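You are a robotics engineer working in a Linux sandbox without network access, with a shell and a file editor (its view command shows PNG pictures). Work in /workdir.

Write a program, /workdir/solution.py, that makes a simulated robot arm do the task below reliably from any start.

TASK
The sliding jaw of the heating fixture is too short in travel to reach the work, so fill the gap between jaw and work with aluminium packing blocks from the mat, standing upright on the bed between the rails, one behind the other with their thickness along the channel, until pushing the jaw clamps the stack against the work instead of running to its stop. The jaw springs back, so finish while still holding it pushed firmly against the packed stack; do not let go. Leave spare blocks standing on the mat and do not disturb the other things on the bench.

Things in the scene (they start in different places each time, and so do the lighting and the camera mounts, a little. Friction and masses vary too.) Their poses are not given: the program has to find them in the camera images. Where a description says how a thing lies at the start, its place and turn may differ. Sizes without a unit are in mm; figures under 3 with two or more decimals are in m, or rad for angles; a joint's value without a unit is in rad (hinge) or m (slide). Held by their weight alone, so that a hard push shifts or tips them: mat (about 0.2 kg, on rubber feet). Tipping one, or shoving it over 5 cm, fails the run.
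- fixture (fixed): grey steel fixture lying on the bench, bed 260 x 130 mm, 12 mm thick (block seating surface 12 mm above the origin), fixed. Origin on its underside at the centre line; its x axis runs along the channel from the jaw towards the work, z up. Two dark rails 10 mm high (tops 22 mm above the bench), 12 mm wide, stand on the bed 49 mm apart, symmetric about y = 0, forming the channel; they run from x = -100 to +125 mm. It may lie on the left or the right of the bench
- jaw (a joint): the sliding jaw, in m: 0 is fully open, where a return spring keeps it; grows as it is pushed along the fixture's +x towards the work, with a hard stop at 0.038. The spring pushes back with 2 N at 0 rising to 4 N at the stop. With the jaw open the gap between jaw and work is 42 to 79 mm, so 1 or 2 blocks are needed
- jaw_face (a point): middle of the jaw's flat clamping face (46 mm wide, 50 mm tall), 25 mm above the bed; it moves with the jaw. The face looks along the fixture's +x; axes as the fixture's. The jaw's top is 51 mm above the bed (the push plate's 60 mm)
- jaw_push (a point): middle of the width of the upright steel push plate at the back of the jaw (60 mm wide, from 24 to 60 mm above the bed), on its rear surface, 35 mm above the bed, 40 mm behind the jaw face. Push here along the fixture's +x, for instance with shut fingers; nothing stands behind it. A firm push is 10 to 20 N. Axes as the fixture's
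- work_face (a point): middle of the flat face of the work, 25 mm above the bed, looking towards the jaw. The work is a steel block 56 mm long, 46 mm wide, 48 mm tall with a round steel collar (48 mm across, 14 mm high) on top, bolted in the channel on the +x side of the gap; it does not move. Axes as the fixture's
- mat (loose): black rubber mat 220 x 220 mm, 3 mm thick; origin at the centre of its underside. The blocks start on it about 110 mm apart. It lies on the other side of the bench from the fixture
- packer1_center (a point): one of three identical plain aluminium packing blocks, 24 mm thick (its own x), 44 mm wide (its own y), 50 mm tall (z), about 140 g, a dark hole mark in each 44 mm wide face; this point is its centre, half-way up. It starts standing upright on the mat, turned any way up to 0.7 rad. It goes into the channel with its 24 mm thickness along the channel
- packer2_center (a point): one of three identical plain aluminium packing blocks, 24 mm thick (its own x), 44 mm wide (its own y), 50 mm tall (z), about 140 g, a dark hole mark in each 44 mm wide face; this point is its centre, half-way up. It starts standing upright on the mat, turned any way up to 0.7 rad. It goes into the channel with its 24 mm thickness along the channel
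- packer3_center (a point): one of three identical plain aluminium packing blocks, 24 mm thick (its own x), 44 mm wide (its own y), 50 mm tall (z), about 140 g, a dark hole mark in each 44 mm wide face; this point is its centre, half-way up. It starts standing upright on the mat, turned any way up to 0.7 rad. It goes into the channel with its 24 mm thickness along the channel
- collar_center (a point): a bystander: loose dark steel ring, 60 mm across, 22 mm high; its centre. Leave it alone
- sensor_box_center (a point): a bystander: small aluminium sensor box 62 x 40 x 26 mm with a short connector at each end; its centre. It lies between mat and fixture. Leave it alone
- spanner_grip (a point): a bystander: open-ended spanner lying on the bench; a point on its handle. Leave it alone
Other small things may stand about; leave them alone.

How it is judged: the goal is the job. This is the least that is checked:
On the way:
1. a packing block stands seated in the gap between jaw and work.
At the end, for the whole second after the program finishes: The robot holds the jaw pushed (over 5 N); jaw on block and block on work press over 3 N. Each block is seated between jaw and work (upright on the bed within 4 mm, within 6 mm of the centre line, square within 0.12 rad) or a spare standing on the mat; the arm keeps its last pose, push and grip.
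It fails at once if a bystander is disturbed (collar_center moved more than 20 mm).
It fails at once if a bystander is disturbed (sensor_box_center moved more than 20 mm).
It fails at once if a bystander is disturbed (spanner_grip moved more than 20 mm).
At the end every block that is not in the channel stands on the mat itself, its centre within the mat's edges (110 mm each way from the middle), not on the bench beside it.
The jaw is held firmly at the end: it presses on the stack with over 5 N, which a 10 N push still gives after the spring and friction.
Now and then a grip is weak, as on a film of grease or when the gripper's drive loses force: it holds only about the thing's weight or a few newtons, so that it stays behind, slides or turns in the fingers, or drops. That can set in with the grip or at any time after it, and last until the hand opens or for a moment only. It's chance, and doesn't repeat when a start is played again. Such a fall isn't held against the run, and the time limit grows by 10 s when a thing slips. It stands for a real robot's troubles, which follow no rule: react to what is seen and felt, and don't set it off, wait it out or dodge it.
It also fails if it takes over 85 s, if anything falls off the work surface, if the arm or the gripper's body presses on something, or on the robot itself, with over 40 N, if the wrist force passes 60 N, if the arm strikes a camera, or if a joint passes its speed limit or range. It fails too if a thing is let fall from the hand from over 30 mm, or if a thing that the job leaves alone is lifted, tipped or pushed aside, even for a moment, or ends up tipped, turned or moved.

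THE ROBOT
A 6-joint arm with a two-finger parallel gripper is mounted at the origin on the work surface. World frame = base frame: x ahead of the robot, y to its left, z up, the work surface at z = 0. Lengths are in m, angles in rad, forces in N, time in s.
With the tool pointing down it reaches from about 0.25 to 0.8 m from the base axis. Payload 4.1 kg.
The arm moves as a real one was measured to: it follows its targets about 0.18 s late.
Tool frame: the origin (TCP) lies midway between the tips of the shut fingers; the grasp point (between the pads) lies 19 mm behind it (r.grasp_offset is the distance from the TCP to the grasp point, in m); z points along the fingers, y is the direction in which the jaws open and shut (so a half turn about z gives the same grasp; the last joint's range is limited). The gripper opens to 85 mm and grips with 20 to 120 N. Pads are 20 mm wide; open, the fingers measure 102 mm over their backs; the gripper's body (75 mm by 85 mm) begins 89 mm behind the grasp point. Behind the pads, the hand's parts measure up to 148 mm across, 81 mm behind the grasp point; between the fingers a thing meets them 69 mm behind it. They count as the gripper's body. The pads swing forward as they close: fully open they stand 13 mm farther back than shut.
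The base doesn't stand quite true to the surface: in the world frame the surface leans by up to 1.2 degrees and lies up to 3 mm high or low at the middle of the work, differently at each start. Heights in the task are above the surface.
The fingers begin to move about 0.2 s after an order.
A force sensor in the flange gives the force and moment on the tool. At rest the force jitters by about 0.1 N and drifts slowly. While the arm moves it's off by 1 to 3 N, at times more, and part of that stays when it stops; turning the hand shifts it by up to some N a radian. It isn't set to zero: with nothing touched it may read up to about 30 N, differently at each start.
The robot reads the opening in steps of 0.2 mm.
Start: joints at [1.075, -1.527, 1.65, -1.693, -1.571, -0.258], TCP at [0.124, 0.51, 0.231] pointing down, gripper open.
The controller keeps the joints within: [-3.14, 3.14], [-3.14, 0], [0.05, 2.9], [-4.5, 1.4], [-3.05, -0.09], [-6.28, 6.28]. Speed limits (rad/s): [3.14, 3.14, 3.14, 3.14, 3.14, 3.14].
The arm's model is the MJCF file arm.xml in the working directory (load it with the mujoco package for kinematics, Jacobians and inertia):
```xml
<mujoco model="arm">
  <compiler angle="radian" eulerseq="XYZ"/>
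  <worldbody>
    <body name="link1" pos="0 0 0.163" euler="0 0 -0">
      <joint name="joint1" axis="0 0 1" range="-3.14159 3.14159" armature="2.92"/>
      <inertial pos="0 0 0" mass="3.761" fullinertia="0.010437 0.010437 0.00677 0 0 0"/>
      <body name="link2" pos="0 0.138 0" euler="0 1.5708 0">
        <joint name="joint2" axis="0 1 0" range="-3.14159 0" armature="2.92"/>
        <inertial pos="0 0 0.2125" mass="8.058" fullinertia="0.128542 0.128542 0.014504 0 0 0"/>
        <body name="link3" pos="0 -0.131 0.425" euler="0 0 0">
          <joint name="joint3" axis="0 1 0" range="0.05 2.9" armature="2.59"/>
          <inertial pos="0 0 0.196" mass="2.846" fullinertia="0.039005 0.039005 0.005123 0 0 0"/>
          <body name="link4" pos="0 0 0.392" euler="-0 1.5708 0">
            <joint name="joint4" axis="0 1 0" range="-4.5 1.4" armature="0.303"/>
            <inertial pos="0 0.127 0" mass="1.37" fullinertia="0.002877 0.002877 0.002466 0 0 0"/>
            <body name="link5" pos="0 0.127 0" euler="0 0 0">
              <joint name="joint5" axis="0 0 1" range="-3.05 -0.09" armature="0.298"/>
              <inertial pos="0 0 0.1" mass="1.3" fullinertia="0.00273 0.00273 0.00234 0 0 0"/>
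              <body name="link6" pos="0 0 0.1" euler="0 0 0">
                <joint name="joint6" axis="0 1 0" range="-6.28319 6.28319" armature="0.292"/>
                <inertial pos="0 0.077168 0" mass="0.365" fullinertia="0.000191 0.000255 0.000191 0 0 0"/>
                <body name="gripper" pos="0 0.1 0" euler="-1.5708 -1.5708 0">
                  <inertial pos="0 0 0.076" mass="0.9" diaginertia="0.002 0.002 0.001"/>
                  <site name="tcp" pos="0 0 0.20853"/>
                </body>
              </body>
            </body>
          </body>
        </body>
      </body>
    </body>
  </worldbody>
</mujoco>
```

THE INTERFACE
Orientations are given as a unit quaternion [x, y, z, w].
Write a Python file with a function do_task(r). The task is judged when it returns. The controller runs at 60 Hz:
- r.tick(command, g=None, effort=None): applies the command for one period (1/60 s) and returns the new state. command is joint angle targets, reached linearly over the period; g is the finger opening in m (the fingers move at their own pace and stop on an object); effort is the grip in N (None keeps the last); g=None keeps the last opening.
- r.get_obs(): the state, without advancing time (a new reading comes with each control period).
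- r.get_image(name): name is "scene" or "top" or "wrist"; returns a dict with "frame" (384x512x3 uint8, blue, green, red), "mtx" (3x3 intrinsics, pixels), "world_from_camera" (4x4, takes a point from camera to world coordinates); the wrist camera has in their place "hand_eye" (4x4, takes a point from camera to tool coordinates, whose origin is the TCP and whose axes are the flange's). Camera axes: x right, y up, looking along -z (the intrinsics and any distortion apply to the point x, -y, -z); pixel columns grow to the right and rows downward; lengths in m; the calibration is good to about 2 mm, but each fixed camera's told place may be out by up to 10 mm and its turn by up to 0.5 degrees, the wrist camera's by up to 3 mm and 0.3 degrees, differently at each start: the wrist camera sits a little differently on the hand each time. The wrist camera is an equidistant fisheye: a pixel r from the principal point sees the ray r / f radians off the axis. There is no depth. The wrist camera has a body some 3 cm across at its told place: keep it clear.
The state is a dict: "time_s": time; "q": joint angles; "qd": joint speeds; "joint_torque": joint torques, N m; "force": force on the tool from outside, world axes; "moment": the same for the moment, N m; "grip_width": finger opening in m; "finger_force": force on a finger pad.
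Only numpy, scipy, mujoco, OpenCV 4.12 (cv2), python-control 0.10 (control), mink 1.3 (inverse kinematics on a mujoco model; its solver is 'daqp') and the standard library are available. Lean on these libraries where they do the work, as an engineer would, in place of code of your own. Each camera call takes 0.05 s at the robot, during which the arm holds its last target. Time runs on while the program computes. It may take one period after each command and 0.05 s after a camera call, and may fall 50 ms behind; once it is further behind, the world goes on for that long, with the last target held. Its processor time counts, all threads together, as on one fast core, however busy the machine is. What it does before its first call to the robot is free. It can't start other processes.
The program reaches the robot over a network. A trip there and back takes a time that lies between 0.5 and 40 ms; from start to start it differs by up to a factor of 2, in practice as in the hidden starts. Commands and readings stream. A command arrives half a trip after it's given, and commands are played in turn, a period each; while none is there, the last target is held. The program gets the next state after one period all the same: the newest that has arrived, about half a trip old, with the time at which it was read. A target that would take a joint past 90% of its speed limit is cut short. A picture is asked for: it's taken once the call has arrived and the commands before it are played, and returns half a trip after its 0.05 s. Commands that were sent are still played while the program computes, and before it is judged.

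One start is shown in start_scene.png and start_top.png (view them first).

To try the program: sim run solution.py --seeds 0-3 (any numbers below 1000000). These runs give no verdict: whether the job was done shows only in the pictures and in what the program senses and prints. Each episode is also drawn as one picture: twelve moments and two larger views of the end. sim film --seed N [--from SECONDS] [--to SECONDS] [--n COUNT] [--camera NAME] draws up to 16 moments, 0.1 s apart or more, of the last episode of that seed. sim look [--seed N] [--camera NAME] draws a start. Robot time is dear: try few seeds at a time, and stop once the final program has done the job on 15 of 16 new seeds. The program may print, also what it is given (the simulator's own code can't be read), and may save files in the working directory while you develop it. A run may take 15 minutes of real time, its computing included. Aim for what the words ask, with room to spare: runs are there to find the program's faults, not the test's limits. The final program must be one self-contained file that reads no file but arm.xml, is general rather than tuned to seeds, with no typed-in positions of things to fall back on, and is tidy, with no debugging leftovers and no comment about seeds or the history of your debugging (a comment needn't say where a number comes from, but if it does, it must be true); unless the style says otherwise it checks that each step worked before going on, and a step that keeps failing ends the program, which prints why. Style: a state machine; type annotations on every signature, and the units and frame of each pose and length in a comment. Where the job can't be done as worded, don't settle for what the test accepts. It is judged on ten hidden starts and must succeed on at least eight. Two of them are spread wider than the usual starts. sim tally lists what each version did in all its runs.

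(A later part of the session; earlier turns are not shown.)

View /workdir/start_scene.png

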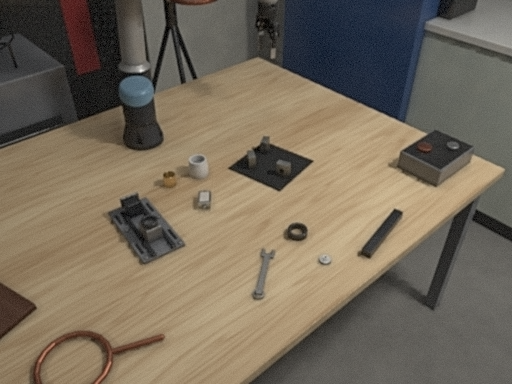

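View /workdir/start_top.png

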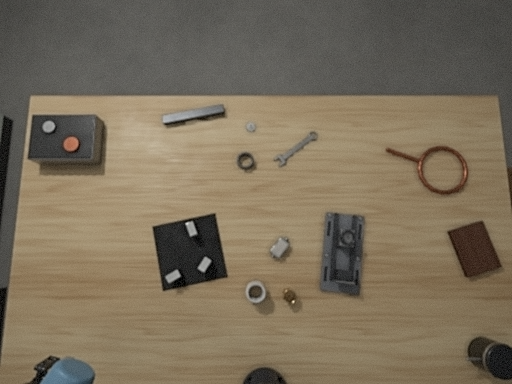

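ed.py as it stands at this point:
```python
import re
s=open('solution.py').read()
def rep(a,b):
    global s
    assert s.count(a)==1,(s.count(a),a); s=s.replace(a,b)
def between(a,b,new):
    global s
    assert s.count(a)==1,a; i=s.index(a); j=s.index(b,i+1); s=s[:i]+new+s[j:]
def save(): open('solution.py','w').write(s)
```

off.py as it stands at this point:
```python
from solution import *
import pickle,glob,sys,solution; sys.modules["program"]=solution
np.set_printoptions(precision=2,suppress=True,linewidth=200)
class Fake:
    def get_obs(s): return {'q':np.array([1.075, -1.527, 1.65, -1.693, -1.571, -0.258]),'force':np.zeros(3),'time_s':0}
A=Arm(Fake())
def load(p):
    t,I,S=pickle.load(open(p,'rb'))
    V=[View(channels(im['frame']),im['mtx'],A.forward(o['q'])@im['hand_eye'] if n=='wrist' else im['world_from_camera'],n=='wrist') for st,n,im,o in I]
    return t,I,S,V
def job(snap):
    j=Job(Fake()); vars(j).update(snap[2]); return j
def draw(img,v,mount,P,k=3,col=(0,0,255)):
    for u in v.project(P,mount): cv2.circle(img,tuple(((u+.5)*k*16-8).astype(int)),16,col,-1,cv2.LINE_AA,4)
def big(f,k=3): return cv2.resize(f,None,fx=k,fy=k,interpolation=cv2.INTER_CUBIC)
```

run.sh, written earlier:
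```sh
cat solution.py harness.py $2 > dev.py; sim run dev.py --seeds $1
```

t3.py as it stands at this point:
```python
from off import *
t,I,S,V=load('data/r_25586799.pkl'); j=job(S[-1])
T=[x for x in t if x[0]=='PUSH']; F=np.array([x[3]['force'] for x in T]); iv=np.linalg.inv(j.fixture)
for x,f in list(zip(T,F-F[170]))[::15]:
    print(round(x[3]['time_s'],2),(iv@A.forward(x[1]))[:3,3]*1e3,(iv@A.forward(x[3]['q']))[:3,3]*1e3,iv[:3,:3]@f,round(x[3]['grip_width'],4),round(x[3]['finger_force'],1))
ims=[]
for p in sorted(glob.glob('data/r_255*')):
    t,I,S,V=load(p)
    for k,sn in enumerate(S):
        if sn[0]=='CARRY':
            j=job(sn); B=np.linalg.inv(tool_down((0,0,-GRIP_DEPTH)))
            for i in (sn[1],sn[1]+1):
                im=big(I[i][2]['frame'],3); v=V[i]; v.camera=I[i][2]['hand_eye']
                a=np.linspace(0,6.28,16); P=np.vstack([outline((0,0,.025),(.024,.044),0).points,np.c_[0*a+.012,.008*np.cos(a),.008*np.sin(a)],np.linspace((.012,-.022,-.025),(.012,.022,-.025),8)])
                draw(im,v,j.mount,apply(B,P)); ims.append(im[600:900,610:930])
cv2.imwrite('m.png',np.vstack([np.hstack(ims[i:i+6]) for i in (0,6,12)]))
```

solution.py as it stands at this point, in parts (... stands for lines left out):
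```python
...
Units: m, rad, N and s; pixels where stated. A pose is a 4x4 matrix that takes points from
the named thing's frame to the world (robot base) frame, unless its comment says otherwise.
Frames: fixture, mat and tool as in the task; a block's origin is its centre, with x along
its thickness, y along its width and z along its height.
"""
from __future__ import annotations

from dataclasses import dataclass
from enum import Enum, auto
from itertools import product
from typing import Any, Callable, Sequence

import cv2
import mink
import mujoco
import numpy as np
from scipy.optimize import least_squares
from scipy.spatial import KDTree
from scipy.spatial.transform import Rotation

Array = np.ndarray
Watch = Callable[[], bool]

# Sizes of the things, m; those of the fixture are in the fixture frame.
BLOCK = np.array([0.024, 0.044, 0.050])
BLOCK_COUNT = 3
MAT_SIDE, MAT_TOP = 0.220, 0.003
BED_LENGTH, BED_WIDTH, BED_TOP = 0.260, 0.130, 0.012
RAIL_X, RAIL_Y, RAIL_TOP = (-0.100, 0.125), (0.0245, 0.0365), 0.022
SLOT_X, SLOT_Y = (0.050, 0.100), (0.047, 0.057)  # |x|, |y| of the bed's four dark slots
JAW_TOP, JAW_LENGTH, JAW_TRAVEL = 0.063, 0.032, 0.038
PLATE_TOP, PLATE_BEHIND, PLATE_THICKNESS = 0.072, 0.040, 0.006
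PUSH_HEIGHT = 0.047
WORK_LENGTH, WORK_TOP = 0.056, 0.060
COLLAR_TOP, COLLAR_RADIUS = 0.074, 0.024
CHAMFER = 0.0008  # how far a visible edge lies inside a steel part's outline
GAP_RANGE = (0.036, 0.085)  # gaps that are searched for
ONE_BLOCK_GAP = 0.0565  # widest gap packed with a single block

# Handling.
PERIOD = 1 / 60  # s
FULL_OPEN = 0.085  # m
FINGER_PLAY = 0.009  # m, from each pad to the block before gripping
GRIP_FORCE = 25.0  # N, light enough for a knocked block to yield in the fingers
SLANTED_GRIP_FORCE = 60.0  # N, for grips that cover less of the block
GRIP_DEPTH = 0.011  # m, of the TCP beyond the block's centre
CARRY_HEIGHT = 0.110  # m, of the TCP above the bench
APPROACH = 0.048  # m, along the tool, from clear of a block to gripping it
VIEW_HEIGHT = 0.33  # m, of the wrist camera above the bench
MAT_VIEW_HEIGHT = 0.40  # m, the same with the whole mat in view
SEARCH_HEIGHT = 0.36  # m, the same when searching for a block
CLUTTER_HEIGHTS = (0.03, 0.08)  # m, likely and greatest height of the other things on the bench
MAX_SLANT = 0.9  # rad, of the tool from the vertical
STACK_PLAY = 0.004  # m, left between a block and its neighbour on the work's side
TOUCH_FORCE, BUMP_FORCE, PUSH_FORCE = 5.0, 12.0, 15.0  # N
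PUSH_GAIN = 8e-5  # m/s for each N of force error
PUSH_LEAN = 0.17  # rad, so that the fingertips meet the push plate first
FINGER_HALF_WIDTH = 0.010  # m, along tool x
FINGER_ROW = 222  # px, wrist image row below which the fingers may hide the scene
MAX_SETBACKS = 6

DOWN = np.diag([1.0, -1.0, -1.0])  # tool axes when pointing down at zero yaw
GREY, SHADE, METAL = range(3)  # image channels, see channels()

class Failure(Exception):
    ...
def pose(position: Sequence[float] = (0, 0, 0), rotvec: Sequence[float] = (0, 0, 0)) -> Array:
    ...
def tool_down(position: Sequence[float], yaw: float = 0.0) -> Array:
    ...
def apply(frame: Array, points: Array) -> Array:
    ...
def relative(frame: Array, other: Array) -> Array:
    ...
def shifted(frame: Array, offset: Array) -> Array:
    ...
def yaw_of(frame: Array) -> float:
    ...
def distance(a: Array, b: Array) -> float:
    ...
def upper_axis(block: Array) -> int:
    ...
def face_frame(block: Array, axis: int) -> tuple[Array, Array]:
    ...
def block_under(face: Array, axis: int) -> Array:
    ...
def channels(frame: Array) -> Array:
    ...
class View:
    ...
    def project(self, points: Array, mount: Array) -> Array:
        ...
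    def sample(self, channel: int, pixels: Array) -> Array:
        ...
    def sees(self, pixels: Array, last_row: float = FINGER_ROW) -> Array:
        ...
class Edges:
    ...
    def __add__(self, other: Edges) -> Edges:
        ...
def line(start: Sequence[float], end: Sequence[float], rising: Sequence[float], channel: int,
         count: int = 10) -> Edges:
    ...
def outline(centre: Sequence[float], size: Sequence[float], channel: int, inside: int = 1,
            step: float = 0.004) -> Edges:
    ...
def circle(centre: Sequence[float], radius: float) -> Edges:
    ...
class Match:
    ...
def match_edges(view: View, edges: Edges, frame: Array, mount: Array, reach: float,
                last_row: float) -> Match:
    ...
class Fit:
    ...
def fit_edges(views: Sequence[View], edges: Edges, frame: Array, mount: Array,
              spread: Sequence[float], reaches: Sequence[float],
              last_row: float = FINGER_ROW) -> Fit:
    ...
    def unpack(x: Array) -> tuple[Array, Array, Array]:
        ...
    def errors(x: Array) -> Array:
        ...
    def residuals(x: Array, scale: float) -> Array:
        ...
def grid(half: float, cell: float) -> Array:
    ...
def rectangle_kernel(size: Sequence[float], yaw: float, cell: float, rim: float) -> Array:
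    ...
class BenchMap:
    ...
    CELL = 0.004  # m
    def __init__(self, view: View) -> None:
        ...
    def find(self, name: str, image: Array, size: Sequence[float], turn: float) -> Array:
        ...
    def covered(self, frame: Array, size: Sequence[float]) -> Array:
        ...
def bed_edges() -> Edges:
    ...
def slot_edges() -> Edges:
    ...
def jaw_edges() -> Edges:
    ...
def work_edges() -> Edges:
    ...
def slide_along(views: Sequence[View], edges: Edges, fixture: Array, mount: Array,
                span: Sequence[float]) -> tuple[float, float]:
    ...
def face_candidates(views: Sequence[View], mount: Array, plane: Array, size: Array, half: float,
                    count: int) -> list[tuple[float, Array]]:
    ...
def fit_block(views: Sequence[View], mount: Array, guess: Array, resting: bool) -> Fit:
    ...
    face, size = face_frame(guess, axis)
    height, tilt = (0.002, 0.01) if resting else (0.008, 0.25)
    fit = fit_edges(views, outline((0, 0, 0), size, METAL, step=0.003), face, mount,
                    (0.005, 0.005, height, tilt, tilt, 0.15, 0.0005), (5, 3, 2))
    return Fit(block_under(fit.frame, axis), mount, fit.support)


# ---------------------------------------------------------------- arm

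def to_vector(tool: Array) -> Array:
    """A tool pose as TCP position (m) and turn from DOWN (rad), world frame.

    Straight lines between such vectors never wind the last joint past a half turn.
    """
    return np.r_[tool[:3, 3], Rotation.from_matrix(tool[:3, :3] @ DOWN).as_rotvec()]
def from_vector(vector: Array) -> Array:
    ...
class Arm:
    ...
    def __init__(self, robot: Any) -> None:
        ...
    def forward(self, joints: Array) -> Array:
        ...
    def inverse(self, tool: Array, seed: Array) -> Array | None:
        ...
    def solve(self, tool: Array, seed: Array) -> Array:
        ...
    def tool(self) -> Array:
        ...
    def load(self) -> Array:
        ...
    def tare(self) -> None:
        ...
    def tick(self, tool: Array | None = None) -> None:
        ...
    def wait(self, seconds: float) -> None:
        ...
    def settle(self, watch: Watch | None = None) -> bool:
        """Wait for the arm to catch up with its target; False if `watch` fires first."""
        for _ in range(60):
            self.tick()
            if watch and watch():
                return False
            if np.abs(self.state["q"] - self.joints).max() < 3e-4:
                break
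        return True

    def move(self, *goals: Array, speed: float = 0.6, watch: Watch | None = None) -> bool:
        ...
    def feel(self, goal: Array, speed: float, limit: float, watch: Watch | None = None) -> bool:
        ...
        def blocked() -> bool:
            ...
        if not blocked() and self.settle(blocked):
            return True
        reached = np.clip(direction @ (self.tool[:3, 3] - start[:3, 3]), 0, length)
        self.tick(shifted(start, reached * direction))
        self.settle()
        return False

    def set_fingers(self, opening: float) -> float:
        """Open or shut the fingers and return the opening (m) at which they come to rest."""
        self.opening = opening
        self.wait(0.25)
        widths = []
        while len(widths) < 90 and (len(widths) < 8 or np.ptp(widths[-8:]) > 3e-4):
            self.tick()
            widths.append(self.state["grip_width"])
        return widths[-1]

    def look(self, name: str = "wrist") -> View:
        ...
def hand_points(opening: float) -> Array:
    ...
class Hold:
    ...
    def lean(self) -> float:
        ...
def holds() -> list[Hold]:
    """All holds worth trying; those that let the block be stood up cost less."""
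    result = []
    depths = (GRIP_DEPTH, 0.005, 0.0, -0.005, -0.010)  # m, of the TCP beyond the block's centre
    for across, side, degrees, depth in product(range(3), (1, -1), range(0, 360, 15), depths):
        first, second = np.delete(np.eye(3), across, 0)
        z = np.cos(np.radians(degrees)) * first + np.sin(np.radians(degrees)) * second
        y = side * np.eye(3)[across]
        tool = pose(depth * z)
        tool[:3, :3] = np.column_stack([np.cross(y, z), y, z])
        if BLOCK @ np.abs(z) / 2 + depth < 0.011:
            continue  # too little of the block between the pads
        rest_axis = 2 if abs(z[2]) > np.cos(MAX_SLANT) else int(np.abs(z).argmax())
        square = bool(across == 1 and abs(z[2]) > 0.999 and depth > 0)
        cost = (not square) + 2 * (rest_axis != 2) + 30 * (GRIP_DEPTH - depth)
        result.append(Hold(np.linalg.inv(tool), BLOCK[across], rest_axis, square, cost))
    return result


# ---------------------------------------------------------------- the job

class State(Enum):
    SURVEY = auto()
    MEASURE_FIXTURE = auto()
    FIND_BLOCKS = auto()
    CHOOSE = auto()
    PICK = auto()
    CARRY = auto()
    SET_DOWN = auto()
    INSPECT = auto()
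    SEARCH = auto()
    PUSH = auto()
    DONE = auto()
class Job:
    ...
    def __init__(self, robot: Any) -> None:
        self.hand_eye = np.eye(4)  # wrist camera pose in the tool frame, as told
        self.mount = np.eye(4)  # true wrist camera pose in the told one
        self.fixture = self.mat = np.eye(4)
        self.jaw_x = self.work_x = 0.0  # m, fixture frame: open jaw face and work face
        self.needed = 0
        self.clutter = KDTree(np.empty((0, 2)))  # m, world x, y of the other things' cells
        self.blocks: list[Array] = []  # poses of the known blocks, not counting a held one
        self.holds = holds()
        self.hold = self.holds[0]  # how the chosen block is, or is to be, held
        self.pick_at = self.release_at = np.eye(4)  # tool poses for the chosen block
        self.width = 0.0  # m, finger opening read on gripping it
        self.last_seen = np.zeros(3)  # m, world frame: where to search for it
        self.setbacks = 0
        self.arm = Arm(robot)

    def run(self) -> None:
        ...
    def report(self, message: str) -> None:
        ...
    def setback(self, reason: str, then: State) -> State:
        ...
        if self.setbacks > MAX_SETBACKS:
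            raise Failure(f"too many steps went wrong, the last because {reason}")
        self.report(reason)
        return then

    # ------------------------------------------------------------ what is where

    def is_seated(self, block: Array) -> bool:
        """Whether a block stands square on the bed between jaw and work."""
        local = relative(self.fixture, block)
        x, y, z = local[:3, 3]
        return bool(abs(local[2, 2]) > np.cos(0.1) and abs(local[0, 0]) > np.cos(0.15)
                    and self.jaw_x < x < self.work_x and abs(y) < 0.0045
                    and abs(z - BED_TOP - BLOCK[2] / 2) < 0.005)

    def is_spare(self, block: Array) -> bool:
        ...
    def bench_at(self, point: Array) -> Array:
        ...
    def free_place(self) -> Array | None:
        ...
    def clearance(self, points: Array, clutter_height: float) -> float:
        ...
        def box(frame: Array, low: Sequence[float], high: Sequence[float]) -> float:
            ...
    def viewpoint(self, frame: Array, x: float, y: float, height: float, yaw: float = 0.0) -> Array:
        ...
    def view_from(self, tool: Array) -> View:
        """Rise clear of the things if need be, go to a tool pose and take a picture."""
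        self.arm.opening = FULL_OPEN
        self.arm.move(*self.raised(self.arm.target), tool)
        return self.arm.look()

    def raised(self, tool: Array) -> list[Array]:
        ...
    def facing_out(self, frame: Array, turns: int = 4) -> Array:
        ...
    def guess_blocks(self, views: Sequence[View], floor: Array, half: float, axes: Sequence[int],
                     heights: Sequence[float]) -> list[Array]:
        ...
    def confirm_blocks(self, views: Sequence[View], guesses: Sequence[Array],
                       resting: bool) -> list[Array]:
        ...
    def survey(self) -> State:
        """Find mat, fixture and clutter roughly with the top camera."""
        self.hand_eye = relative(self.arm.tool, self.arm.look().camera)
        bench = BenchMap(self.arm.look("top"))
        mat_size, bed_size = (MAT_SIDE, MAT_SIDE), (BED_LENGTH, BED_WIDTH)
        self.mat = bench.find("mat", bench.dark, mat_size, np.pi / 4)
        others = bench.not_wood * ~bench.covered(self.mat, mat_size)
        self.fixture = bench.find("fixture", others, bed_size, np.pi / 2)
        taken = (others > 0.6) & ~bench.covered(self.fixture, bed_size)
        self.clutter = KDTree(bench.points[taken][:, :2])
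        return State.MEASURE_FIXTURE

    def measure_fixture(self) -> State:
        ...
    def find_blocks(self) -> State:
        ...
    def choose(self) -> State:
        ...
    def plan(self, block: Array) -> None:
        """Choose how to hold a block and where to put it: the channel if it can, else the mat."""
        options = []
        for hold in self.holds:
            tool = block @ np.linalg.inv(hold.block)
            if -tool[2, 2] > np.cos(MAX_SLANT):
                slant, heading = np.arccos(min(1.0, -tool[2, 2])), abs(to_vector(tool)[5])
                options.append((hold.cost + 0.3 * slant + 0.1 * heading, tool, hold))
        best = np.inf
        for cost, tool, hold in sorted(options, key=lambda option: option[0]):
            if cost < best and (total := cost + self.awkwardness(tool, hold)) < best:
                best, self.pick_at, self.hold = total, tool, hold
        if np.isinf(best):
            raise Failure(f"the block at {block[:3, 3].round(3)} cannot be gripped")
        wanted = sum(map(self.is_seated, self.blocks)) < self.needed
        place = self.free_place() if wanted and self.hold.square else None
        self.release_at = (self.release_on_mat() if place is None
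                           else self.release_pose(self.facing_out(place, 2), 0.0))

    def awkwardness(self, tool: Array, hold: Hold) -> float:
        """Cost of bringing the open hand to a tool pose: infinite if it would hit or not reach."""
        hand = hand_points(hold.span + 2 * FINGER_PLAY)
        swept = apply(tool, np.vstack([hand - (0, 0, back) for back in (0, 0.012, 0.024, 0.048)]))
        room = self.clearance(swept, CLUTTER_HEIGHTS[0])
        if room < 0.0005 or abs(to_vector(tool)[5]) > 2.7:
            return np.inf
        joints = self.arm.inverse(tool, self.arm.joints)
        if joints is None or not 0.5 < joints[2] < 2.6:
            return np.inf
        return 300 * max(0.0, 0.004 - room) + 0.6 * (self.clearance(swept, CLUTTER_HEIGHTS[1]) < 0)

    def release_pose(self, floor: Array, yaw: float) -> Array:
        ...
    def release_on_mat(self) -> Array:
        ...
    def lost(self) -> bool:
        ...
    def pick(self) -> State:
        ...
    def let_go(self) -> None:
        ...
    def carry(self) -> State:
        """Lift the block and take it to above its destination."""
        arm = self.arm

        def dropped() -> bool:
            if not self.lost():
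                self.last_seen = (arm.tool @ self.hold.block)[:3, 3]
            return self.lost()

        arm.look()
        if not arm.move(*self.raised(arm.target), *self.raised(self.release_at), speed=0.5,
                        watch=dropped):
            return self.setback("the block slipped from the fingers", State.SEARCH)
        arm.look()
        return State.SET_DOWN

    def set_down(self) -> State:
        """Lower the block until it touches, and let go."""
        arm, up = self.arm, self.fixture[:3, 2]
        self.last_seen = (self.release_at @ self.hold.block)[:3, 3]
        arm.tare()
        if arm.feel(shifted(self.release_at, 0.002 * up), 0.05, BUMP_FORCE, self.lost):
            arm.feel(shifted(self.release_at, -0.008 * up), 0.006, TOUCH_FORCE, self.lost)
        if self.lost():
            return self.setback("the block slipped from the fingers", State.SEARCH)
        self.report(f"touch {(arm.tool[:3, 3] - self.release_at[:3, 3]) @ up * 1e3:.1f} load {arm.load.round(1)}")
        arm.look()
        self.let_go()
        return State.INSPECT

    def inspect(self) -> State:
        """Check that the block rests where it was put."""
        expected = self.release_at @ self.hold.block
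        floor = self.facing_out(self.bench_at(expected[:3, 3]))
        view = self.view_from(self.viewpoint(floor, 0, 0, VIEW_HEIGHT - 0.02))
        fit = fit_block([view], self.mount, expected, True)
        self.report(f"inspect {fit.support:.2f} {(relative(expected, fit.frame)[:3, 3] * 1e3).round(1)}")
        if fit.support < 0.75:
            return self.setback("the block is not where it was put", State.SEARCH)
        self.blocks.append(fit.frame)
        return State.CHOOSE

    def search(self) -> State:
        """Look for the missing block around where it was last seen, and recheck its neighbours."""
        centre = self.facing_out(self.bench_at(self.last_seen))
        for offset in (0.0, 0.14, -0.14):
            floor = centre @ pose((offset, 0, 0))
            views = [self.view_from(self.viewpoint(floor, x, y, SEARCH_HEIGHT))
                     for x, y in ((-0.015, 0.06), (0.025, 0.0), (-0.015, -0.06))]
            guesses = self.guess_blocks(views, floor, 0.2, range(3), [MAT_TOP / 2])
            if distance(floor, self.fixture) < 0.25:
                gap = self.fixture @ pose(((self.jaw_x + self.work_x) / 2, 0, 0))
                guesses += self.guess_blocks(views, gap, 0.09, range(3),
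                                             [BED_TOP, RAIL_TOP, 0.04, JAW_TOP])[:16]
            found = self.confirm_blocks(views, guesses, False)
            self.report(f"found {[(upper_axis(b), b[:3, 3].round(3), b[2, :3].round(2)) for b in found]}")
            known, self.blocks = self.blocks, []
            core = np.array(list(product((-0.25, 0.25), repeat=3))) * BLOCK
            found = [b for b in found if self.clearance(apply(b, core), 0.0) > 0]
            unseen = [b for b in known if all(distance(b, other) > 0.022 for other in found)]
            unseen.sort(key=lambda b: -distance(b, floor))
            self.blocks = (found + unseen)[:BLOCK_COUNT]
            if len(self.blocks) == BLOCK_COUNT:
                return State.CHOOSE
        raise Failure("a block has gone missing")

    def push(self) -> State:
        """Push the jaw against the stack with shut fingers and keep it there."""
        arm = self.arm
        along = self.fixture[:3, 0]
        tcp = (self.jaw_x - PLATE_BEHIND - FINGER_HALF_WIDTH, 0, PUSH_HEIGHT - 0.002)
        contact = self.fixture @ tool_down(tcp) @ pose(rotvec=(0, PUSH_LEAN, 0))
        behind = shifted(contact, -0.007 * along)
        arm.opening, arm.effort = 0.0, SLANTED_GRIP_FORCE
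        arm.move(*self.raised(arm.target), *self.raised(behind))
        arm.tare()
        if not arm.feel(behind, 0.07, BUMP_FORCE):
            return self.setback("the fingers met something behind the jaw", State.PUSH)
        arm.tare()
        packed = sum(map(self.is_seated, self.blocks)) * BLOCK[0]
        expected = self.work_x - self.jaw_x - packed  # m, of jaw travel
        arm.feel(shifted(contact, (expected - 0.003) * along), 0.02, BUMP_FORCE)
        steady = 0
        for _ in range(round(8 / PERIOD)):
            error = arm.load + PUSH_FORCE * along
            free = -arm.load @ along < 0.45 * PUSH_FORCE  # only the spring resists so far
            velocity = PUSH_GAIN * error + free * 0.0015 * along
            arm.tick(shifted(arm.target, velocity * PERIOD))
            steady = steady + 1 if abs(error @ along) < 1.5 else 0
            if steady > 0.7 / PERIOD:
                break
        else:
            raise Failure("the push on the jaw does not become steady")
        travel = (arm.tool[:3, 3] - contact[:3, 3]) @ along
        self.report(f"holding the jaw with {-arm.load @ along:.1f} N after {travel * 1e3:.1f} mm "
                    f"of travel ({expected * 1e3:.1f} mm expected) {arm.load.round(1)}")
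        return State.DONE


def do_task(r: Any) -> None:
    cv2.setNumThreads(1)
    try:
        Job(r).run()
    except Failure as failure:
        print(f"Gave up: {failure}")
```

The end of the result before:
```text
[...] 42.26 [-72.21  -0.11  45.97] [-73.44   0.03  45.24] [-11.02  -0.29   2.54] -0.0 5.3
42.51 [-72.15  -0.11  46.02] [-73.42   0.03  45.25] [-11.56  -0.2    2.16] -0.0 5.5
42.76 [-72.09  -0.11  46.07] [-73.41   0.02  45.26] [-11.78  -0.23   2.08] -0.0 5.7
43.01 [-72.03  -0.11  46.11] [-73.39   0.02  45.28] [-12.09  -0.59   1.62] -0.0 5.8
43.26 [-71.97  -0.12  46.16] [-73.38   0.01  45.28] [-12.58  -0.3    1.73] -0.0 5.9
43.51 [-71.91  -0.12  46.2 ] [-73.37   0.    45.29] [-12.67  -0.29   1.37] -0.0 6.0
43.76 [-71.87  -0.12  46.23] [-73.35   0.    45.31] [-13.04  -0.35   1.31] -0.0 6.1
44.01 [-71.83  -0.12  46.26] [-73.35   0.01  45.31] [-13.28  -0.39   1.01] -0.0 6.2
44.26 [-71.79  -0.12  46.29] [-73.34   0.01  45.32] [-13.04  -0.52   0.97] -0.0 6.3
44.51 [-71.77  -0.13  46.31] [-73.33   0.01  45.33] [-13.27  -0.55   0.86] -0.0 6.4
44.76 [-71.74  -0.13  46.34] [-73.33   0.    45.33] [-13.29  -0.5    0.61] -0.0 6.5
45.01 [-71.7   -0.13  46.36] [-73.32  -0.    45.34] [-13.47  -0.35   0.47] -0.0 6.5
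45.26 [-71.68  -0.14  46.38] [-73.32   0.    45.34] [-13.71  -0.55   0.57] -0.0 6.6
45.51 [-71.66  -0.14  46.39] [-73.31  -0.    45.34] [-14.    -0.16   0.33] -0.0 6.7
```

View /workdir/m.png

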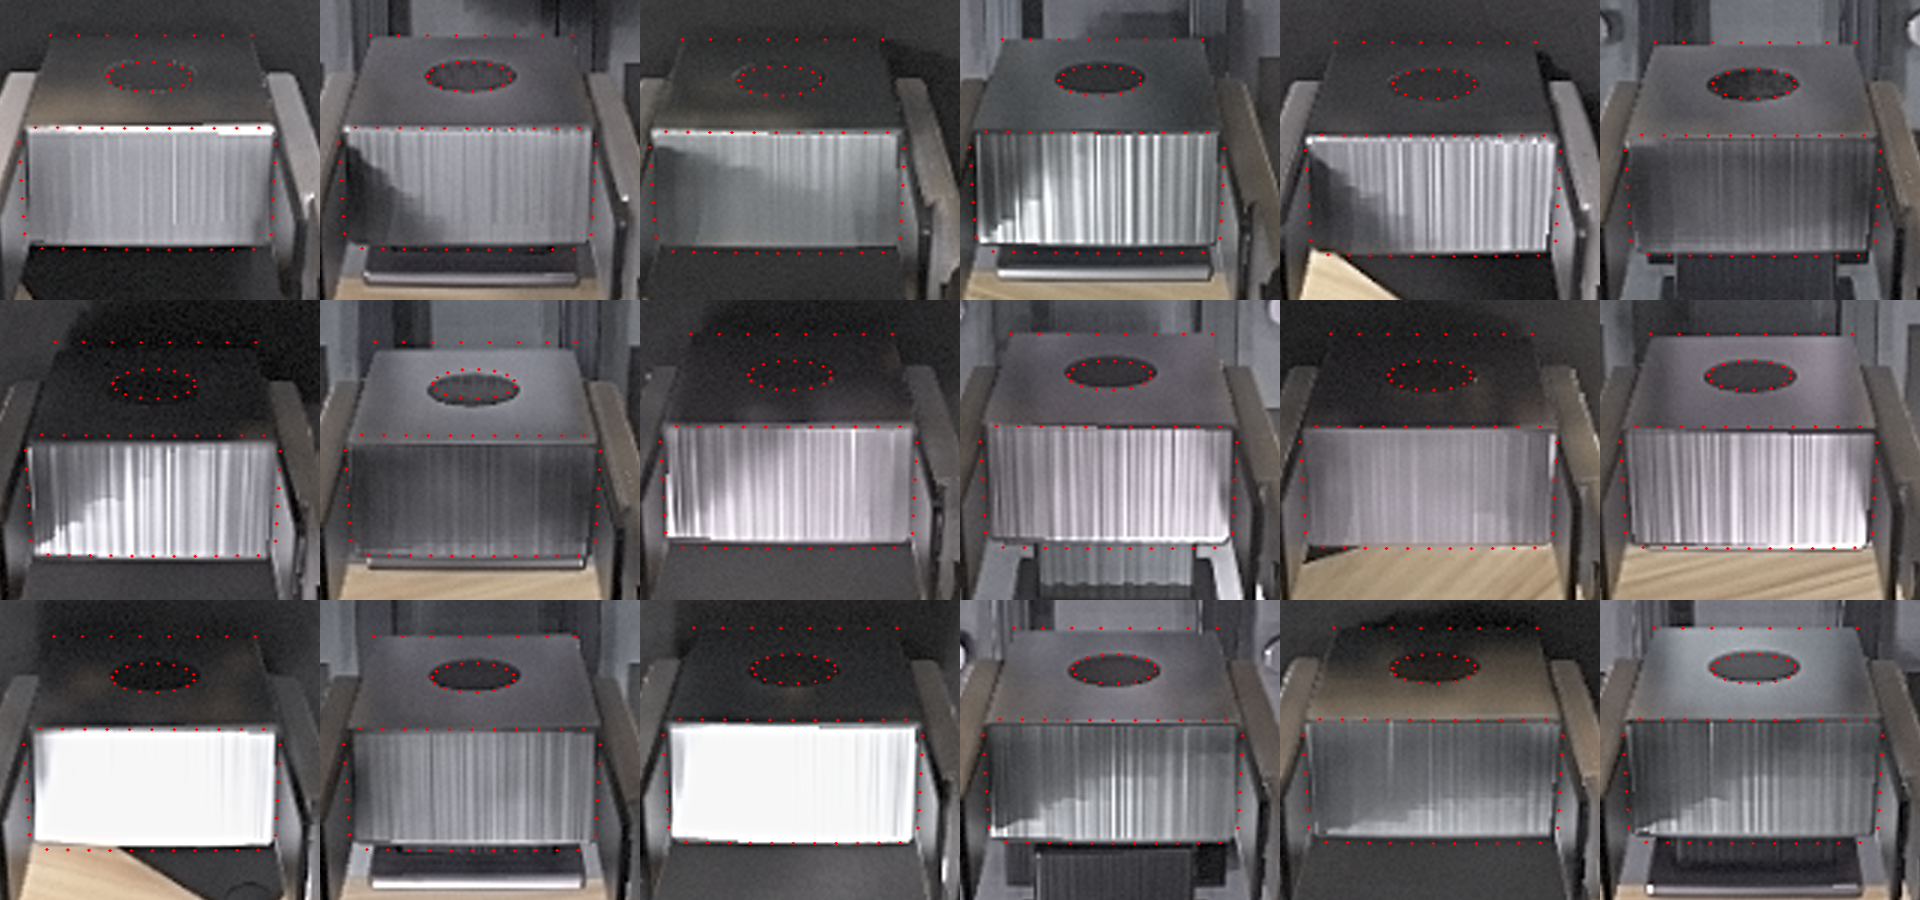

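```bash
cd /workdir; cat > p2.py <<'E'
from ed import *
rep("BLOCK_COUNT = 3\n","BLOCK_COUNT = 3\nHOLE_RADIUS = 0.0082  # of the dark mark in the middle of a block's wide faces\n")
rep("# ---------------------------------------------------------------- arm\n",'''def locate_in_hand(view: View, mount: Array, tool: Array, nominal: Array) -> Array | None:
    """Pose in the tool frame of a block gripped squarely at `nominal`, after any slide or turn.

    The wrist camera sees its hole mark and its edges; None if they do not show.
    """
    x, y, z = BLOCK / 2 - CHAMFER / 2
    hole = circle((0, 0, 0), HOLE_RADIUS)
    to_face = pose((x, 0, 0), (0, np.pi / 2, 0))
    hole = Edges(apply(to_face, hole.points), hole.rising @ to_face[:3, :3].T, hole.channel)
    sides = [((x, -0.018, z), (x, 0.018, z), (1, 0, 0)), ((x, -0.018, -z), (x, 0.018, -z), (1, 0, 0)),
             ((-x, -0.018, z), (-x, 0.018, z), (1, 0, 0)), ((x, y, -z), (x, y, z), (0, 1, 0)),
             ((x, -y, -z), (x, -y, z), (0, 1, 0))]
    edges = sum((line(*side, SHADE) for side in sides), hole)
    centred = pose(nominal[:3, 3]) @ tool_down((0, 0, 0))

    def best_of(*ranges: Array) -> tuple[Array, Array, float]:
        moves = np.array(list(product(*ranges)))  # shift along tool x, slide along z, turn about y
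        turns = Rotation.from_rotvec(moves[:, 2:] * (0, 1, 0)).as_matrix()
        shifts = moves[:, None, :1] * (1, 0, 0) + moves[:, None, 1:2] * (0, 0, 1) + PAD_CENTRE
        low, high = (view.sample(SHADE, view.project(apply(tool, shifts + (
            apply(centred, edges.points + side * edges.rising) - PAD_CENTRE) @ turns.mT), mount))
            for side in (-0.0008, 0.0008))
        rise = np.clip(high - low, -0.15, 0.15)
        mark = rise[:, :len(hole.points)].mean(1)
        straight = np.abs(rise[:, len(hole.points):].reshape(len(moves), len(sides), -1).mean(2))
        i = np.argmax(mark + straight.mean(1) - np.abs(moves) @ (4.0, 0.5, 0.04))
        moved = pose(shifts[i, 0], (0, moves[i, 2], 0)) @ shifted(nominal, -PAD_CENTRE)
        return moves[i], moved, float(mark[i])

    rough, _, _ = best_of(np.arange(-6, 7) * 0.001, np.arange(-2, 21) * 0.0015, np.arange(-8, 9) * 0.05)
    _, block, contrast = best_of(*(rough + np.outer(np.linspace(-1, 1, 7), (0.001, 0.002, 0.04))).T)
    return block if contrast > 0.04 else None


# ---------------------------------------------------------------- arm
''')
rep("FINGER_HALF_WIDTH = 0.010  # m, along tool x","FINGER_HALF_WIDTH = 0.0095  # m, along tool x\nPAD_CENTRE = np.array([0, 0, -0.02])  # m, tool frame")
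rep("PUSH_GAIN = 8e-5","PUSH_GAIN = 1.8e-4")
rep("free * 0.0015","free * 0.0008"); rep("(expected - 0.003)","(expected - 0.002)"); rep("steady > 0.7 /","steady > 0.5 /")
rep("""        for _ in range(60):
            self.tick()
            if watch and watch():
                return False
            if np.abs(self.state["q"] - self.joints).max() < 3e-4:
                break
""","""        for ticks in range(60):
            self.tick()
            if watch and watch():
                return False
            at_rest = ticks > 18 and np.abs(self.state["qd"]).max() < 0.004
            if at_rest or np.abs(self.state["q"] - self.joints).max() < 4e-4:
                break
""")
save()
E
python p2.py; cat > t4.py <<'E'
from off import *
import time
for p in sorted(glob.glob('data/r_255*')):
    t,I,S,V=load(p)
    for k,sn in enumerate(S):
        if sn[0]=='CARRY':
            j=job(sn); B=np.linalg.inv(tool_down((0,0,-GRIP_DEPTH))); i=sn[1]+1; T=A.forward(I[i][3]['q'])
            out=[]
            for true in (pose(),pose((0,0,-.01)),pose(PAD_CENTRE,(0,.2,0))@pose(-PAD_CENTRE)):
                t0=time.time(); b=locate_in_hand(V[i],j.mount,T@true,B); dt=time.time()-t0
                d=relative(B,true@b) if b is not None else None
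                out.append(None if b is None else (d[:3,3]*1e3,round(d[0,2],2)))
            print(out,round(dt,2), locate_in_hand(V[i+2],j.mount,A.forward(I[i+2][3]['q']),B) is None)
E
python t4.py
```

```text
[(array([-0.33, -0.  , -2.17]), np.float64(0.0)), (array([-0.58, -0.  , -2.83]), np.float64(-0.01)), (array([ 0.04, -0.  , -1.76]), np.float64(-0.04))] 0.06 False
[(array([ 0.88, -0.  ,  0.5 ]), np.float64(-0.02)), (array([ 0.88, -0.  ,  0.34]), np.float64(-0.02)), (array([ 0.86, -0.  ,  0.13]), np.float64(-0.02))] 0.05 True
[(array([-0.55, -0.  , -1.33]), np.float64(-0.01)), (array([-0.55, -0.  , -1.33]), np.float64(-0.01)), (array([-0.21, -0.  , -0.07]), np.float64(-0.01))] 0.05 False
[(array([-1.67, -0.  , -1.33]), np.float64(0.0)), (array([-0.21, -0.  ,  3.33]), np.float64(-0.01)), (array([-1.66, -0.  , -1.87]), np.float64(-0.0))] 0.05 True
[(array([ 0.45, -0.  , -0.83]), np.float64(-0.01)), (array([ 0.45, -0.  , -1.  ]), np.float64(-0.01)), (array([ 0.21, -0.  , -1.7 ]), np.float64(-0.02))] 0.05 False
[(array([-0.12, -0.  , -0.83]), np.float64(-0.02)), (array([-0.91, -0.  , -2.  ]), np.float64(-0.01)), (array([-0.69, -0.  , -1.18]), np.float64(-0.01))] 0.05 True
[(array([-0.09, -0.  , -2.16]), np.float64(-0.03)), (array([-0.12, -0.  , -2.16]), np.float64(-0.02)), (array([ 0.21, -0.  , -1.53]), np.float64(-0.03))] 0.05 False
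[(array([-0.12, -0.  ,  0.  ]), np.float64(0.01)), (array([-0.12, -0.  ,  0.17]), np.float64(0.01)), (array([-0.12, -0.  ,  0.  ]), np.float64(0.01))] 0.05 False
[(array([ 0. , -0. , -1.5]), np.float64(0.0)), (array([ 0.  , -0.  , -1.33]), np.float64(0.0)), (array([ 0.17, -0.  , -0.82]), np.float64(-0.0))] 0.05 True
```

```bash
cd /workdir; cat > t4.py <<'E'
from off import *
import inspect
src=inspect.getsource(locate_in_hand).replace("return block if contrast > 0.04 else None","return round(contrast,3)"); exec(src)
for p in sorted(glob.glob('data/r_255*')):
    t,I,S,V=load(p)
    for k,sn in enumerate(S):
        if sn[0]=='CARRY':
            j=job(sn); B=np.linalg.inv(tool_down((0,0,-GRIP_DEPTH))); i=sn[1]
            print([locate_in_hand(V[m],j.mount,A.forward(I[m][3]['q']),B) for m in (i+1,i,i+2,i+3,2,3,4)])
E
python t4.py
```

```text
[0.137, 0.076, 0.056, 0.071, 0.074, 0.093, 0.09]
[0.149, 0.034, 0.071, 0.038, 0.083, 0.107, 0.006]
[0.147, 0.101, 0.073, 0.074, 0.08, 0.087, 0.07]
[0.15, 0.112, 0.094, 0.001, 0.08, 0.087, 0.07]
[0.15, 0.07, 0.074, 0.046, 0.083, 0.088, 0.088]
[0.15, 0.098, 0.084, 0.025, 0.083, 0.088, 0.088]
[0.15, 0.133, 0.068, 0.044, 0.085, 0.055, 0.08]
[0.15, 0.133, 0.082, 0.085, 0.095, 0.091, 0.069]
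[0.15, 0.13, 0.071, 0.022, 0.095, 0.091, 0.069]
```

```bash
cd /workdir; cat > p3.py <<'E'
from ed import *
rep("contrast > 0.04","contrast > 0.115")
rep("GRIP_FORCE = 25.0","GRIP_FORCE = 20.0")
rep("5.0, 12.0, 15.0","5.0, 9.0, 15.0")
rep("    SET_DOWN = auto()\n","    CHECK_GRIP = auto()\n    SET_DOWN = auto()\n")
between("    def feel(","    def set_fingers",'''    def feel(self, goal: Array, speed: float, limit: float, creep: float = 0.0,
             watch: Watch | None = None) -> bool:
        """Go straight to a pose of the same orientation at up to `speed` (m/s).

        The last `creep` (m) of the way is taken very slowly. Stops where it is and returns False
        if the load passes `limit` (N) or `watch` fires.
        """
        def blocked() -> bool:
            return bool(np.linalg.norm(self.load) > limit or (watch and watch()))

        start, length = self.target, distance(self.target, goal)
        direction = (goal[:3, 3] - start[:3, 3]) / max(length, 1e-9)
        done, velocity = 0.0, 0.0
        while done < length and not blocked():
            braking = CREEP_SPEED + (3 if creep else 8) * max(0.0, length - creep - done)
            velocity = min(speed, velocity + 0.5 * PERIOD, braking)
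            done = min(length, done + velocity * PERIOD)
            self.tick(shifted(start, done * direction))
        if not blocked() and self.settle(blocked):
            return True
        reached = np.clip(direction @ (self.tool[:3, 3] - start[:3, 3]), 0, length)
        for _ in range(4):  # the arm lags: a short pull back stops it sooner
            self.tick(shifted(start, (reached - 0.5 * (done - reached)) * direction))
        self.tick(shifted(start, reached * direction))
        self.wait(0.2)
        return False

''')
rep("PUSH_GAIN =","CREEP_SPEED = 0.007  # m/s, where contact is expected\nPUSH_GAIN =")
between("        arm.look()\n        if not arm.move(*self.raised(arm.target), *self.raised(self.release_at)","    def inspect",'''        if not arm.move(*self.raised(arm.target), *self.raised(self.release_at), speed=0.5,
                        watch=dropped):
            return self.setback("the block slipped from the fingers", State.SEARCH)
        return State.CHECK_GRIP if self.for_channel else State.SET_DOWN

    def check_grip(self) -> State:
        """See how the block sits in the fingers, and allow for any slide or turn."""
        block = locate_in_hand(self.arm.look(), self.mount, self.arm.tool, self.hold.block)
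        if block is None:
            self.report("the block does not show clearly in the fingers")
            return State.SET_DOWN
        change = relative(self.hold.block, block)
        self.report(f"grip {(change[:3, 3] * 1e3).round(1)} {change[0, 2]:.2f}")
        self.grip_as_planned = bool((np.abs(change[[0, 2, 0], [3, 3, 2]]) < (0.0025, 0.0045, 0.07)).all())
        if self.grip_as_planned:
            return State.SET_DOWN
        self.report("the block has moved in the fingers")
        self.hold = replace(self.hold, block=block)
        self.release_at = self.release_pose(self.facing_out(self.free_place(), 2), 0.0)
        if np.isinf(self.awkwardness(self.release_at, self.hold)):
            return self.take_back("it no longer fits the gap that way")
        self.arm.move(*self.raised(self.release_at))
        return State.SET_DOWN

    def take_back(self, reason: str) -> State:
        """Give up on the channel for this grip and head for the mat."""
        self.release_at = self.release_on_mat()
        self.for_channel = self.grip_as_planned = False
        return self.setback(reason, State.CARRY)

    def set_down(self) -> State:
        """Lower the block until it touches, and let go."""
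        arm, up = self.arm, self.fixture[:3, 2]
        self.last_seen = (self.release_at @ self.hold.block)[:3, 3]
        speed = 0.06 if self.grip_as_planned else 0.025
        height = np.inf  # m, of the touch above where it is expected
        for _ in range(4):
            arm.tare()
            arm.feel(shifted(self.release_at, -0.005 * up), speed, TOUCH_FORCE, 0.007, self.lost)
            if self.lost():
                return self.setback("the block slipped from the fingers", State.SEARCH)
            before, height = height, (arm.target - self.release_at)[:3, 3] @ up
            self.report(f"touch {height * 1e3:.1f} load {arm.load.round(1)}")
            if height < 0.004 or abs(height - before) < 0.002:
                break
            arm.move(shifted(arm.target, 0.004 * up))  # an early touch counts only if it repeats
            speed = 0.015
        else:
            raise Failure("the block finds no firm place to rest")
        if self.for_channel and height > 0.025:
            return self.take_back("the block does not enter the gap")
        self.let_go()
        return State.INSPECT

''')
rep("from dataclasses import dataclass","from dataclasses import dataclass, replace")
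rep("        self.width = 0.0 ","        self.for_channel = False  # whether it is bound for the channel, not the mat\n        self.grip_as_planned = False  # whether it was seen to sit in the fingers as planned\n        self.width = 0.0 ")
between("        self.release_at = (self.release_on_mat()","    def awkwardness",'''        self.for_channel, self.grip_as_planned = place is not None, False
        self.release_at = (self.release_on_mat() if place is None
                           else self.release_pose(self.facing_out(place, 2), 0.0))

''')
rep("""        centre = self.facing_out(self.bench_at(self.last_seen))
        for offset in (0.0, 0.14, -0.14):
            floor = centre @ pose((offset, 0, 0))
""","""        start, end = self.pick_at[:3, 3], self.release_at[:3, 3]
        outward = 0.15 * self.facing_out(self.bench_at(self.last_seen))[:3, 0]
        visited: list[Array] = []
        for place in (self.last_seen, start, end, (start + end) / 2,
                      self.last_seen + outward, self.last_seen - outward):
            floor = self.facing_out(self.bench_at(place))
            in_reach = 0.33 < np.linalg.norm(place[:2]) < 0.8
            if visited and (not in_reach or min(distance(floor, v) for v in visited) < 0.1):
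                continue
            visited.append(floor)
""")
rep("""                gap = self.fixture @ pose(((self.jaw_x + self.work_x) / 2, 0, 0))
                guesses += self.guess_blocks(views, gap, 0.09,""","""                guesses += self.guess_blocks(views, self.gap, 0.09,""")
rep("    def is_seated(",'''    @property
    def gap(self) -> Array:
        """Pose on the bench under the middle of the open gap, with the fixture's axes."""
        return self.fixture @ pose(((self.jaw_x + self.work_x) / 2, 0, 0))

    def is_seated(''')
between('''        self.report(f"holding the jaw''','def do_task','''        if travel < JAW_TRAVEL - 0.002 and abs(travel - expected) < 0.005:
            self.report(f"holding the jaw on the stack with {-arm.load @ along:.1f} N after "
                        f"{travel * 1e3:.1f} mm of travel ({expected * 1e3:.1f} mm expected)")
            return State.DONE
        arm.move(behind, speed=0.05)
        self.last_seen = self.gap[:3, 3]
        self.blocks = [block for block in self.blocks if not self.is_seated(block)]
        if travel >= JAW_TRAVEL - 0.002:
            self.needed = 2
        return self.setback(f"the jaw stopped after {travel * 1e3:.1f} mm, not "
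                            f"{expected * 1e3:.1f} mm", State.SEARCH)


''')
save()
E
python p3.py
cat > mkhook.sh <<'E'
# usage: mkhook.sh state delay duration [nth]
cat > hook.py <<F

def HOOK(s,g,st='$1',delay=$2,dur=$3,nth=${4:-1},mem={'n':0,'last':None,'t':None}):
    t=s.o['time_s']
    if s.state==st and mem['last']!=st:
        mem['n']+=1
        if mem['n']==nth: mem['t']=t
    mem['last']=s.state
    if mem['t'] is not None and 0<=t-mem['t']-delay<dur and g==0: return 0.0455
    return g
F
E
sh mkhook.sh CARRY 1.1 0.4; sh run.sh 7-8 hook.py; sh mkhook.sh CARRY 1.7 0.4; sh run.sh 9-10 hook.py
```

```text
seed 7: ran (79.82 s, 1.77 s of it while the program computed)
  peaks (forces smoothed over 0.04 s; joint_speed as a share of its limit): {'wrist_N': 17.59, 'joint_speed': 0.67}
  printed:
      5.7 s  the gap is 59.3 mm: 2 block(s) needed
     14.2 s  the block slipped from the fingers
     17.5 s  found [(0, array([ 0.408, -0.02 ,  0.012]), array([ 1.  , -0.08,  0.  ])), (0, array([0.552, 0.033, 0.013]), array([ 0.95, -0.31,  0.09])), (2, array([ 0.424, -0.006,  0.   ]), array([ 0.23, -0.01,  0.97]))]
     26.3 s  touch 50.0 load [0.5 0.8 4.1]
     27.7 s  touch 50.2 load [-0.3 -0.4  3.9]
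     30.9 s  inspect 0.13 [-0.3  4.  -0.1]
     30.9 s  the block is not where it was put
     34.1 s  found [(2, array([ 0.54 , -0.21 ,  0.026]), array([0.01, 0.02, 1.  ])), (2, array([ 0.628, -0.138,  0.028]), array([-0.01,  0.  ,  1.  ])), (0, array([ 0.583, -0.105,  0.015]), array([ 1.  , -0.  , -0.02])), (0, array([0.54 , 0.028, 0.016]), array([ 0.93, -0.36,  0.11]))]
     45.9 s  touch 1.7 load [-0.2  0.1  4. ]
     49.2 s  inspect 1.00 [ 0.2 -0.1  0. ]
     54.5 s  grip [-0.1 -0.  -0.7] 0.01
     57.3 s  touch -1.3 load [0.3 1.1 2.8]
     60.1 s  inspect 1.00 [ 0.2 -0.2 -0.5]
     66.3 s  grip [-0.1 -0.  -2.2] 0.01
     69.0 s  touch -0.6 load [0.5 0.5 2.2]
     71.8 s  inspect 1.00 [ 0.2 -0.1 -0.4]
     78.4 s  holding the jaw on the stack with 13.9 N after 11.6 mm of travel (11.3 mm expected)
    SURVEY@0.0 MEASURE_FIXTURE@0.1 FIND_BLOCKS@5.7 CHOOSE@9.3 PICK@9.3 CARRY@12.4 SEARCH@14.2 CHOOSE@17.5 PICK@17.5 CARRY@22.6 SET_DOWN@24.7 INSPECT@29.2 SEARCH@30.9 CHOOSE@34.1 PICK@34.1 CARRY@39.3 SET_DOWN@42.0 INSPECT@47.4 CHOOSE@49.2 PICK@49.2 CARRY@52.5 CHECK_GRIP@54.4 SET_DOWN@54.5 INSPECT@58.8 CHOOSE@60.1 PICK@60.1 CARRY@63.9 CHECK_GRIP@66.2 SET_DOWN@66.3 INSPECT@70.5 CHOOSE@71.8 PUSH@71.8
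    data/r_25912844.pkl
seed 8: ran (83.3 s, 1.82 s of it while the program computed)
  peaks (forces smoothed over 0.04 s; joint_speed as a share of its limit): {'wrist_N': 14.88, 'joint_speed': 0.67}
  printed:
      6.8 s  the gap is 60.0 mm: 2 block(s) needed
     15.4 s  the block slipped from the fingers
     18.7 s  found [(1, array([ 0.445, -0.12 ,  0.024]), array([0.01, 0.99, 0.11])), (0, array([ 0.519, -0.017,  0.011]), array([ 0.98, -0.22,  0.  ]))]
     28.2 s  touch 56.2 load [-0.6 -0.1  3.5]
     29.6 s  touch 56.3 load [ 0.8 -0.4  2.7]
     32.7 s  inspect 0.02 [ 1.5  0.  -0. ]
     32.7 s  the block is not where it was put
     35.8 s  found [(2, array([0.554, 0.187, 0.029]), array([0.01, 0.01, 1.  ])), (1, array([0.486, 0.342, 0.023]), array([-0.  ,  0.99,  0.12])), (2, array([0.446, 0.269, 0.029]), array([0.  , 0.02, 1.  ]))]
     46.7 s  touch 3.5 load [-1.1 -0.5  4.5]
     50.8 s  inspect 1.00 [-0.8 -1.4  0.1]
     57.1 s  grip [-0.  -0.  -0.8] 0.00
     59.8 s  touch -0.3 load [ 0.3 -0.7  3.2]
     62.5 s  inspect 1.00 [-0.  -0.1 -0.8]
     69.6 s  grip [-0.5 -0.   0.8] -0.01
     72.5 s  touch -2.0 load [ 0.6 -0.6  2.8]
     75.3 s  inspect 1.00 [-0.2 -0.2 -0.3]
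     81.9 s  holding the jaw on the stack with 14.8 N after 12.8 mm of travel (12.0 mm expected)
    SURVEY@0.0 MEASURE_FIXTURE@0.1 FIND_BLOCKS@6.8 CHOOSE@9.7 PICK@9.7 CARRY@13.3 SEARCH@15.4 CHOOSE@18.7 PICK@18.7 CARRY@24.2 SET_DOWN@26.5 INSPECT@31.1 SEARCH@32.7 CHOOSE@35.8 PICK@35.8 CARRY@41.0 SET_DOWN@43.1 INSPECT@48.1 CHOOSE@50.8 PICK@50.8 CARRY@54.7 CHECK_GRIP@57.0 SET_DOWN@57.1 INSPECT@61.3 CHOOSE@62.5 PICK@62.5 CARRY@66.7 CHECK_GRIP@69.5 SET_DOWN@69.6 INSPECT@74.0 CHOOSE@75.3 PUSH@75.3
    data/r_25924333.pkl
seed 7 drawn, picture: /workdir/pics/film_14_7.png
seed 8 drawn, picture: /workdir/pics/film_14_8.png
2 run
seed 9: ran (82.95 s, 2.26 s of it while the program computed)
  peaks (forces smoothed over 0.04 s; joint_speed as a share of its limit): {'wrist_N': 19.49, 'joint_speed': 0.67}
  printed:
      5.5 s  the gap is 59.3 mm: 2 block(s) needed
     15.3 s  the block slipped from the fingers
     18.5 s  found [(2, array([0.495, 0.214, 0.02 ]), array([-0.19,  0.03,  0.98])), (0, array([ 0.431,  0.302, -0.002]), array([ 0.97, -0.23,  0.05]))]
     25.4 s  the fingers shut to 50 mm
     29.4 s  found [(1, array([0.501, 0.209, 0.021]), array([ 0.07,  0.98, -0.2 ]))]
     40.8 s  touch 7.9 load [ 1.6 -1.   2.8]
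     42.2 s  touch 8.1 load [ 0.6 -0.4  3. ]
     45.3 s  inspect 0.52 [0.2 0.1 0.1]
     45.3 s  the block is not where it was put
     48.5 s  found [(2, array([ 0.452, -0.266,  0.032]), array([-0.02, -0.03,  1.  ])), (2, array([ 0.473, -0.355,  0.032]), array([0.03, 0.01, 1.  ])), (2, array([ 0.562, -0.312,  0.03 ]), array([-0.07,  0.01,  1.  ]))]
     55.8 s  grip [-0.3 -0.  -1.3] -0.04
     58.5 s  touch -0.3 load [0.2 0.9 3.3]
     61.2 s  inspect 0.96 [ 0.5 -0.5  0.4]
     68.9 s  grip [-0.9 -0.   0.7] 0.03
     71.6 s  touch -0.2 load [-0.7  1.1  3.6]
     74.4 s  inspect 1.00 [-1.5 -0.6  0.2]
     81.5 s  holding the jaw on the stack with 14.1 N after 11.4 mm of travel (11.3 mm expected)
    SURVEY@0.0 MEASURE_FIXTURE@0.1 FIND_BLOCKS@5.5 CHOOSE@9.3 PICK@9.3 CARRY@12.5 SEARCH@15.3 CHOOSE@18.5 PICK@18.5 SEARCH@25.4 CHOOSE@29.4 PICK@29.4 CARRY@34.5 SET_DOWN@37.0 INSPECT@43.7 SEARCH@45.3 CHOOSE@48.5 PICK@48.5 CARRY@52.9 CHECK_GRIP@55.7 SET_DOWN@55.8 INSPECT@60.0 CHOOSE@61.2 PICK@61.2 CARRY@65.7 CHECK_GRIP@68.9 SET_DOWN@68.9 INSPECT@73.1 CHOOSE@74.4 PUSH@74.4
    data/r_26024019.pkl
seed 10: ran (80.2 s, 2.42 s of it while the program computed)
  peaks (forces smoothed over 0.04 s; joint_speed as a share of its limit): {'wrist_N': 14.76, 'joint_speed': 0.62}
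  printed:
      6.7 s  the gap is 78.0 mm: 2 block(s) needed
     14.9 s  grip [  1.3  -0.  -32. ] 0.00
     14.9 s  the block has moved in the fingers
     15.8 s  the block slipped from the fingers
     18.9 s  found [(1, array([ 0.687, -0.086,  0.022]), array([-0.08,  0.96,  0.28])), (2, array([ 0.586, -0.162,  0.035]), array([-0.16, -0.24,  0.96]))]
     30.5 s  touch 2.6 load [-2.3  1.   4. ]
     34.6 s  inspect 0.59 [-0.6  0.  -0.2]
     34.6 s  the block is not where it was put
     37.6 s  found [(2, array([0.592, 0.204, 0.031]), array([ 0.09, -0.01,  1.  ])), (2, array([0.485, 0.192, 0.032]), array([0.05, 0.01, 1.  ])), (0, array([ 0.532, -0.016,  0.013]), array([ 0.97, -0.24, -0.07]))]
     44.2 s  the fingers shut to 37 mm
     48.3 s  found [(2, array([0.464, 0.111, 0.032]), array([0.01, 0.  , 1.  ])), (2, array([0.589, 0.204, 0.031]), array([-0.02,  0.  ,  1.  ])), (2, array([0.483, 0.191, 0.032]), array([-0.  ,  0.02,  1.  ])), (2, array([ 0.594, -0.155,  0.038]), array([0.06, 0.15, 0.99])), (0, array([ 0.654, -0.175,  0.002]), array([ 0.99, -0.01,  0.12]))]
     54.3 s  grip [-0.1 -0.   0. ] 0.01
     57.0 s  touch 0.3 load [ 0.1 -0.4  2.5]
     59.7 s  inspect 1.00 [-0.6 -0.4 -0.4]
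     65.5 s  grip [ 0.2 -0.  -0.7] -0.02
     68.3 s  touch -0.7 load [-0.3 -0.3  2.4]
     71.0 s  inspect 1.00 [ 0.4 -0.5 -0.6]
     78.8 s  holding the jaw on the stack with 14.0 N after 30.7 mm of travel (30.0 mm expected)
    SURVEY@0.0 MEASURE_FIXTURE@0.1 FIND_BLOCKS@6.7 CHOOSE@9.6 PICK@9.6 CARRY@12.8 CHECK_GRIP@14.8 SET_DOWN@15.5 SEARCH@15.8 CHOOSE@18.9 PICK@18.9 CARRY@24.4 SET_DOWN@26.4 INSPECT@31.9 SEARCH@34.6 CHOOSE@37.6 PICK@37.6 SEARCH@44.2 CHOOSE@48.3 PICK@48.3 CARRY@52.1 CHECK_GRIP@54.3 SET_DOWN@54.3 INSPECT@58.4 CHOOSE@59.7 PICK@59.7 CARRY@63.2 CHECK_GRIP@65.4 SET_DOWN@65.5 INSPECT@69.7 CHOOSE@71.0 PUSH@71.0
    data/r_26021641.pkl
seed 9 drawn, picture: /workdir/pics/film_16_9.png
seed 10 drawn, picture: /workdir/pics/film_16_10.png
2 run
```

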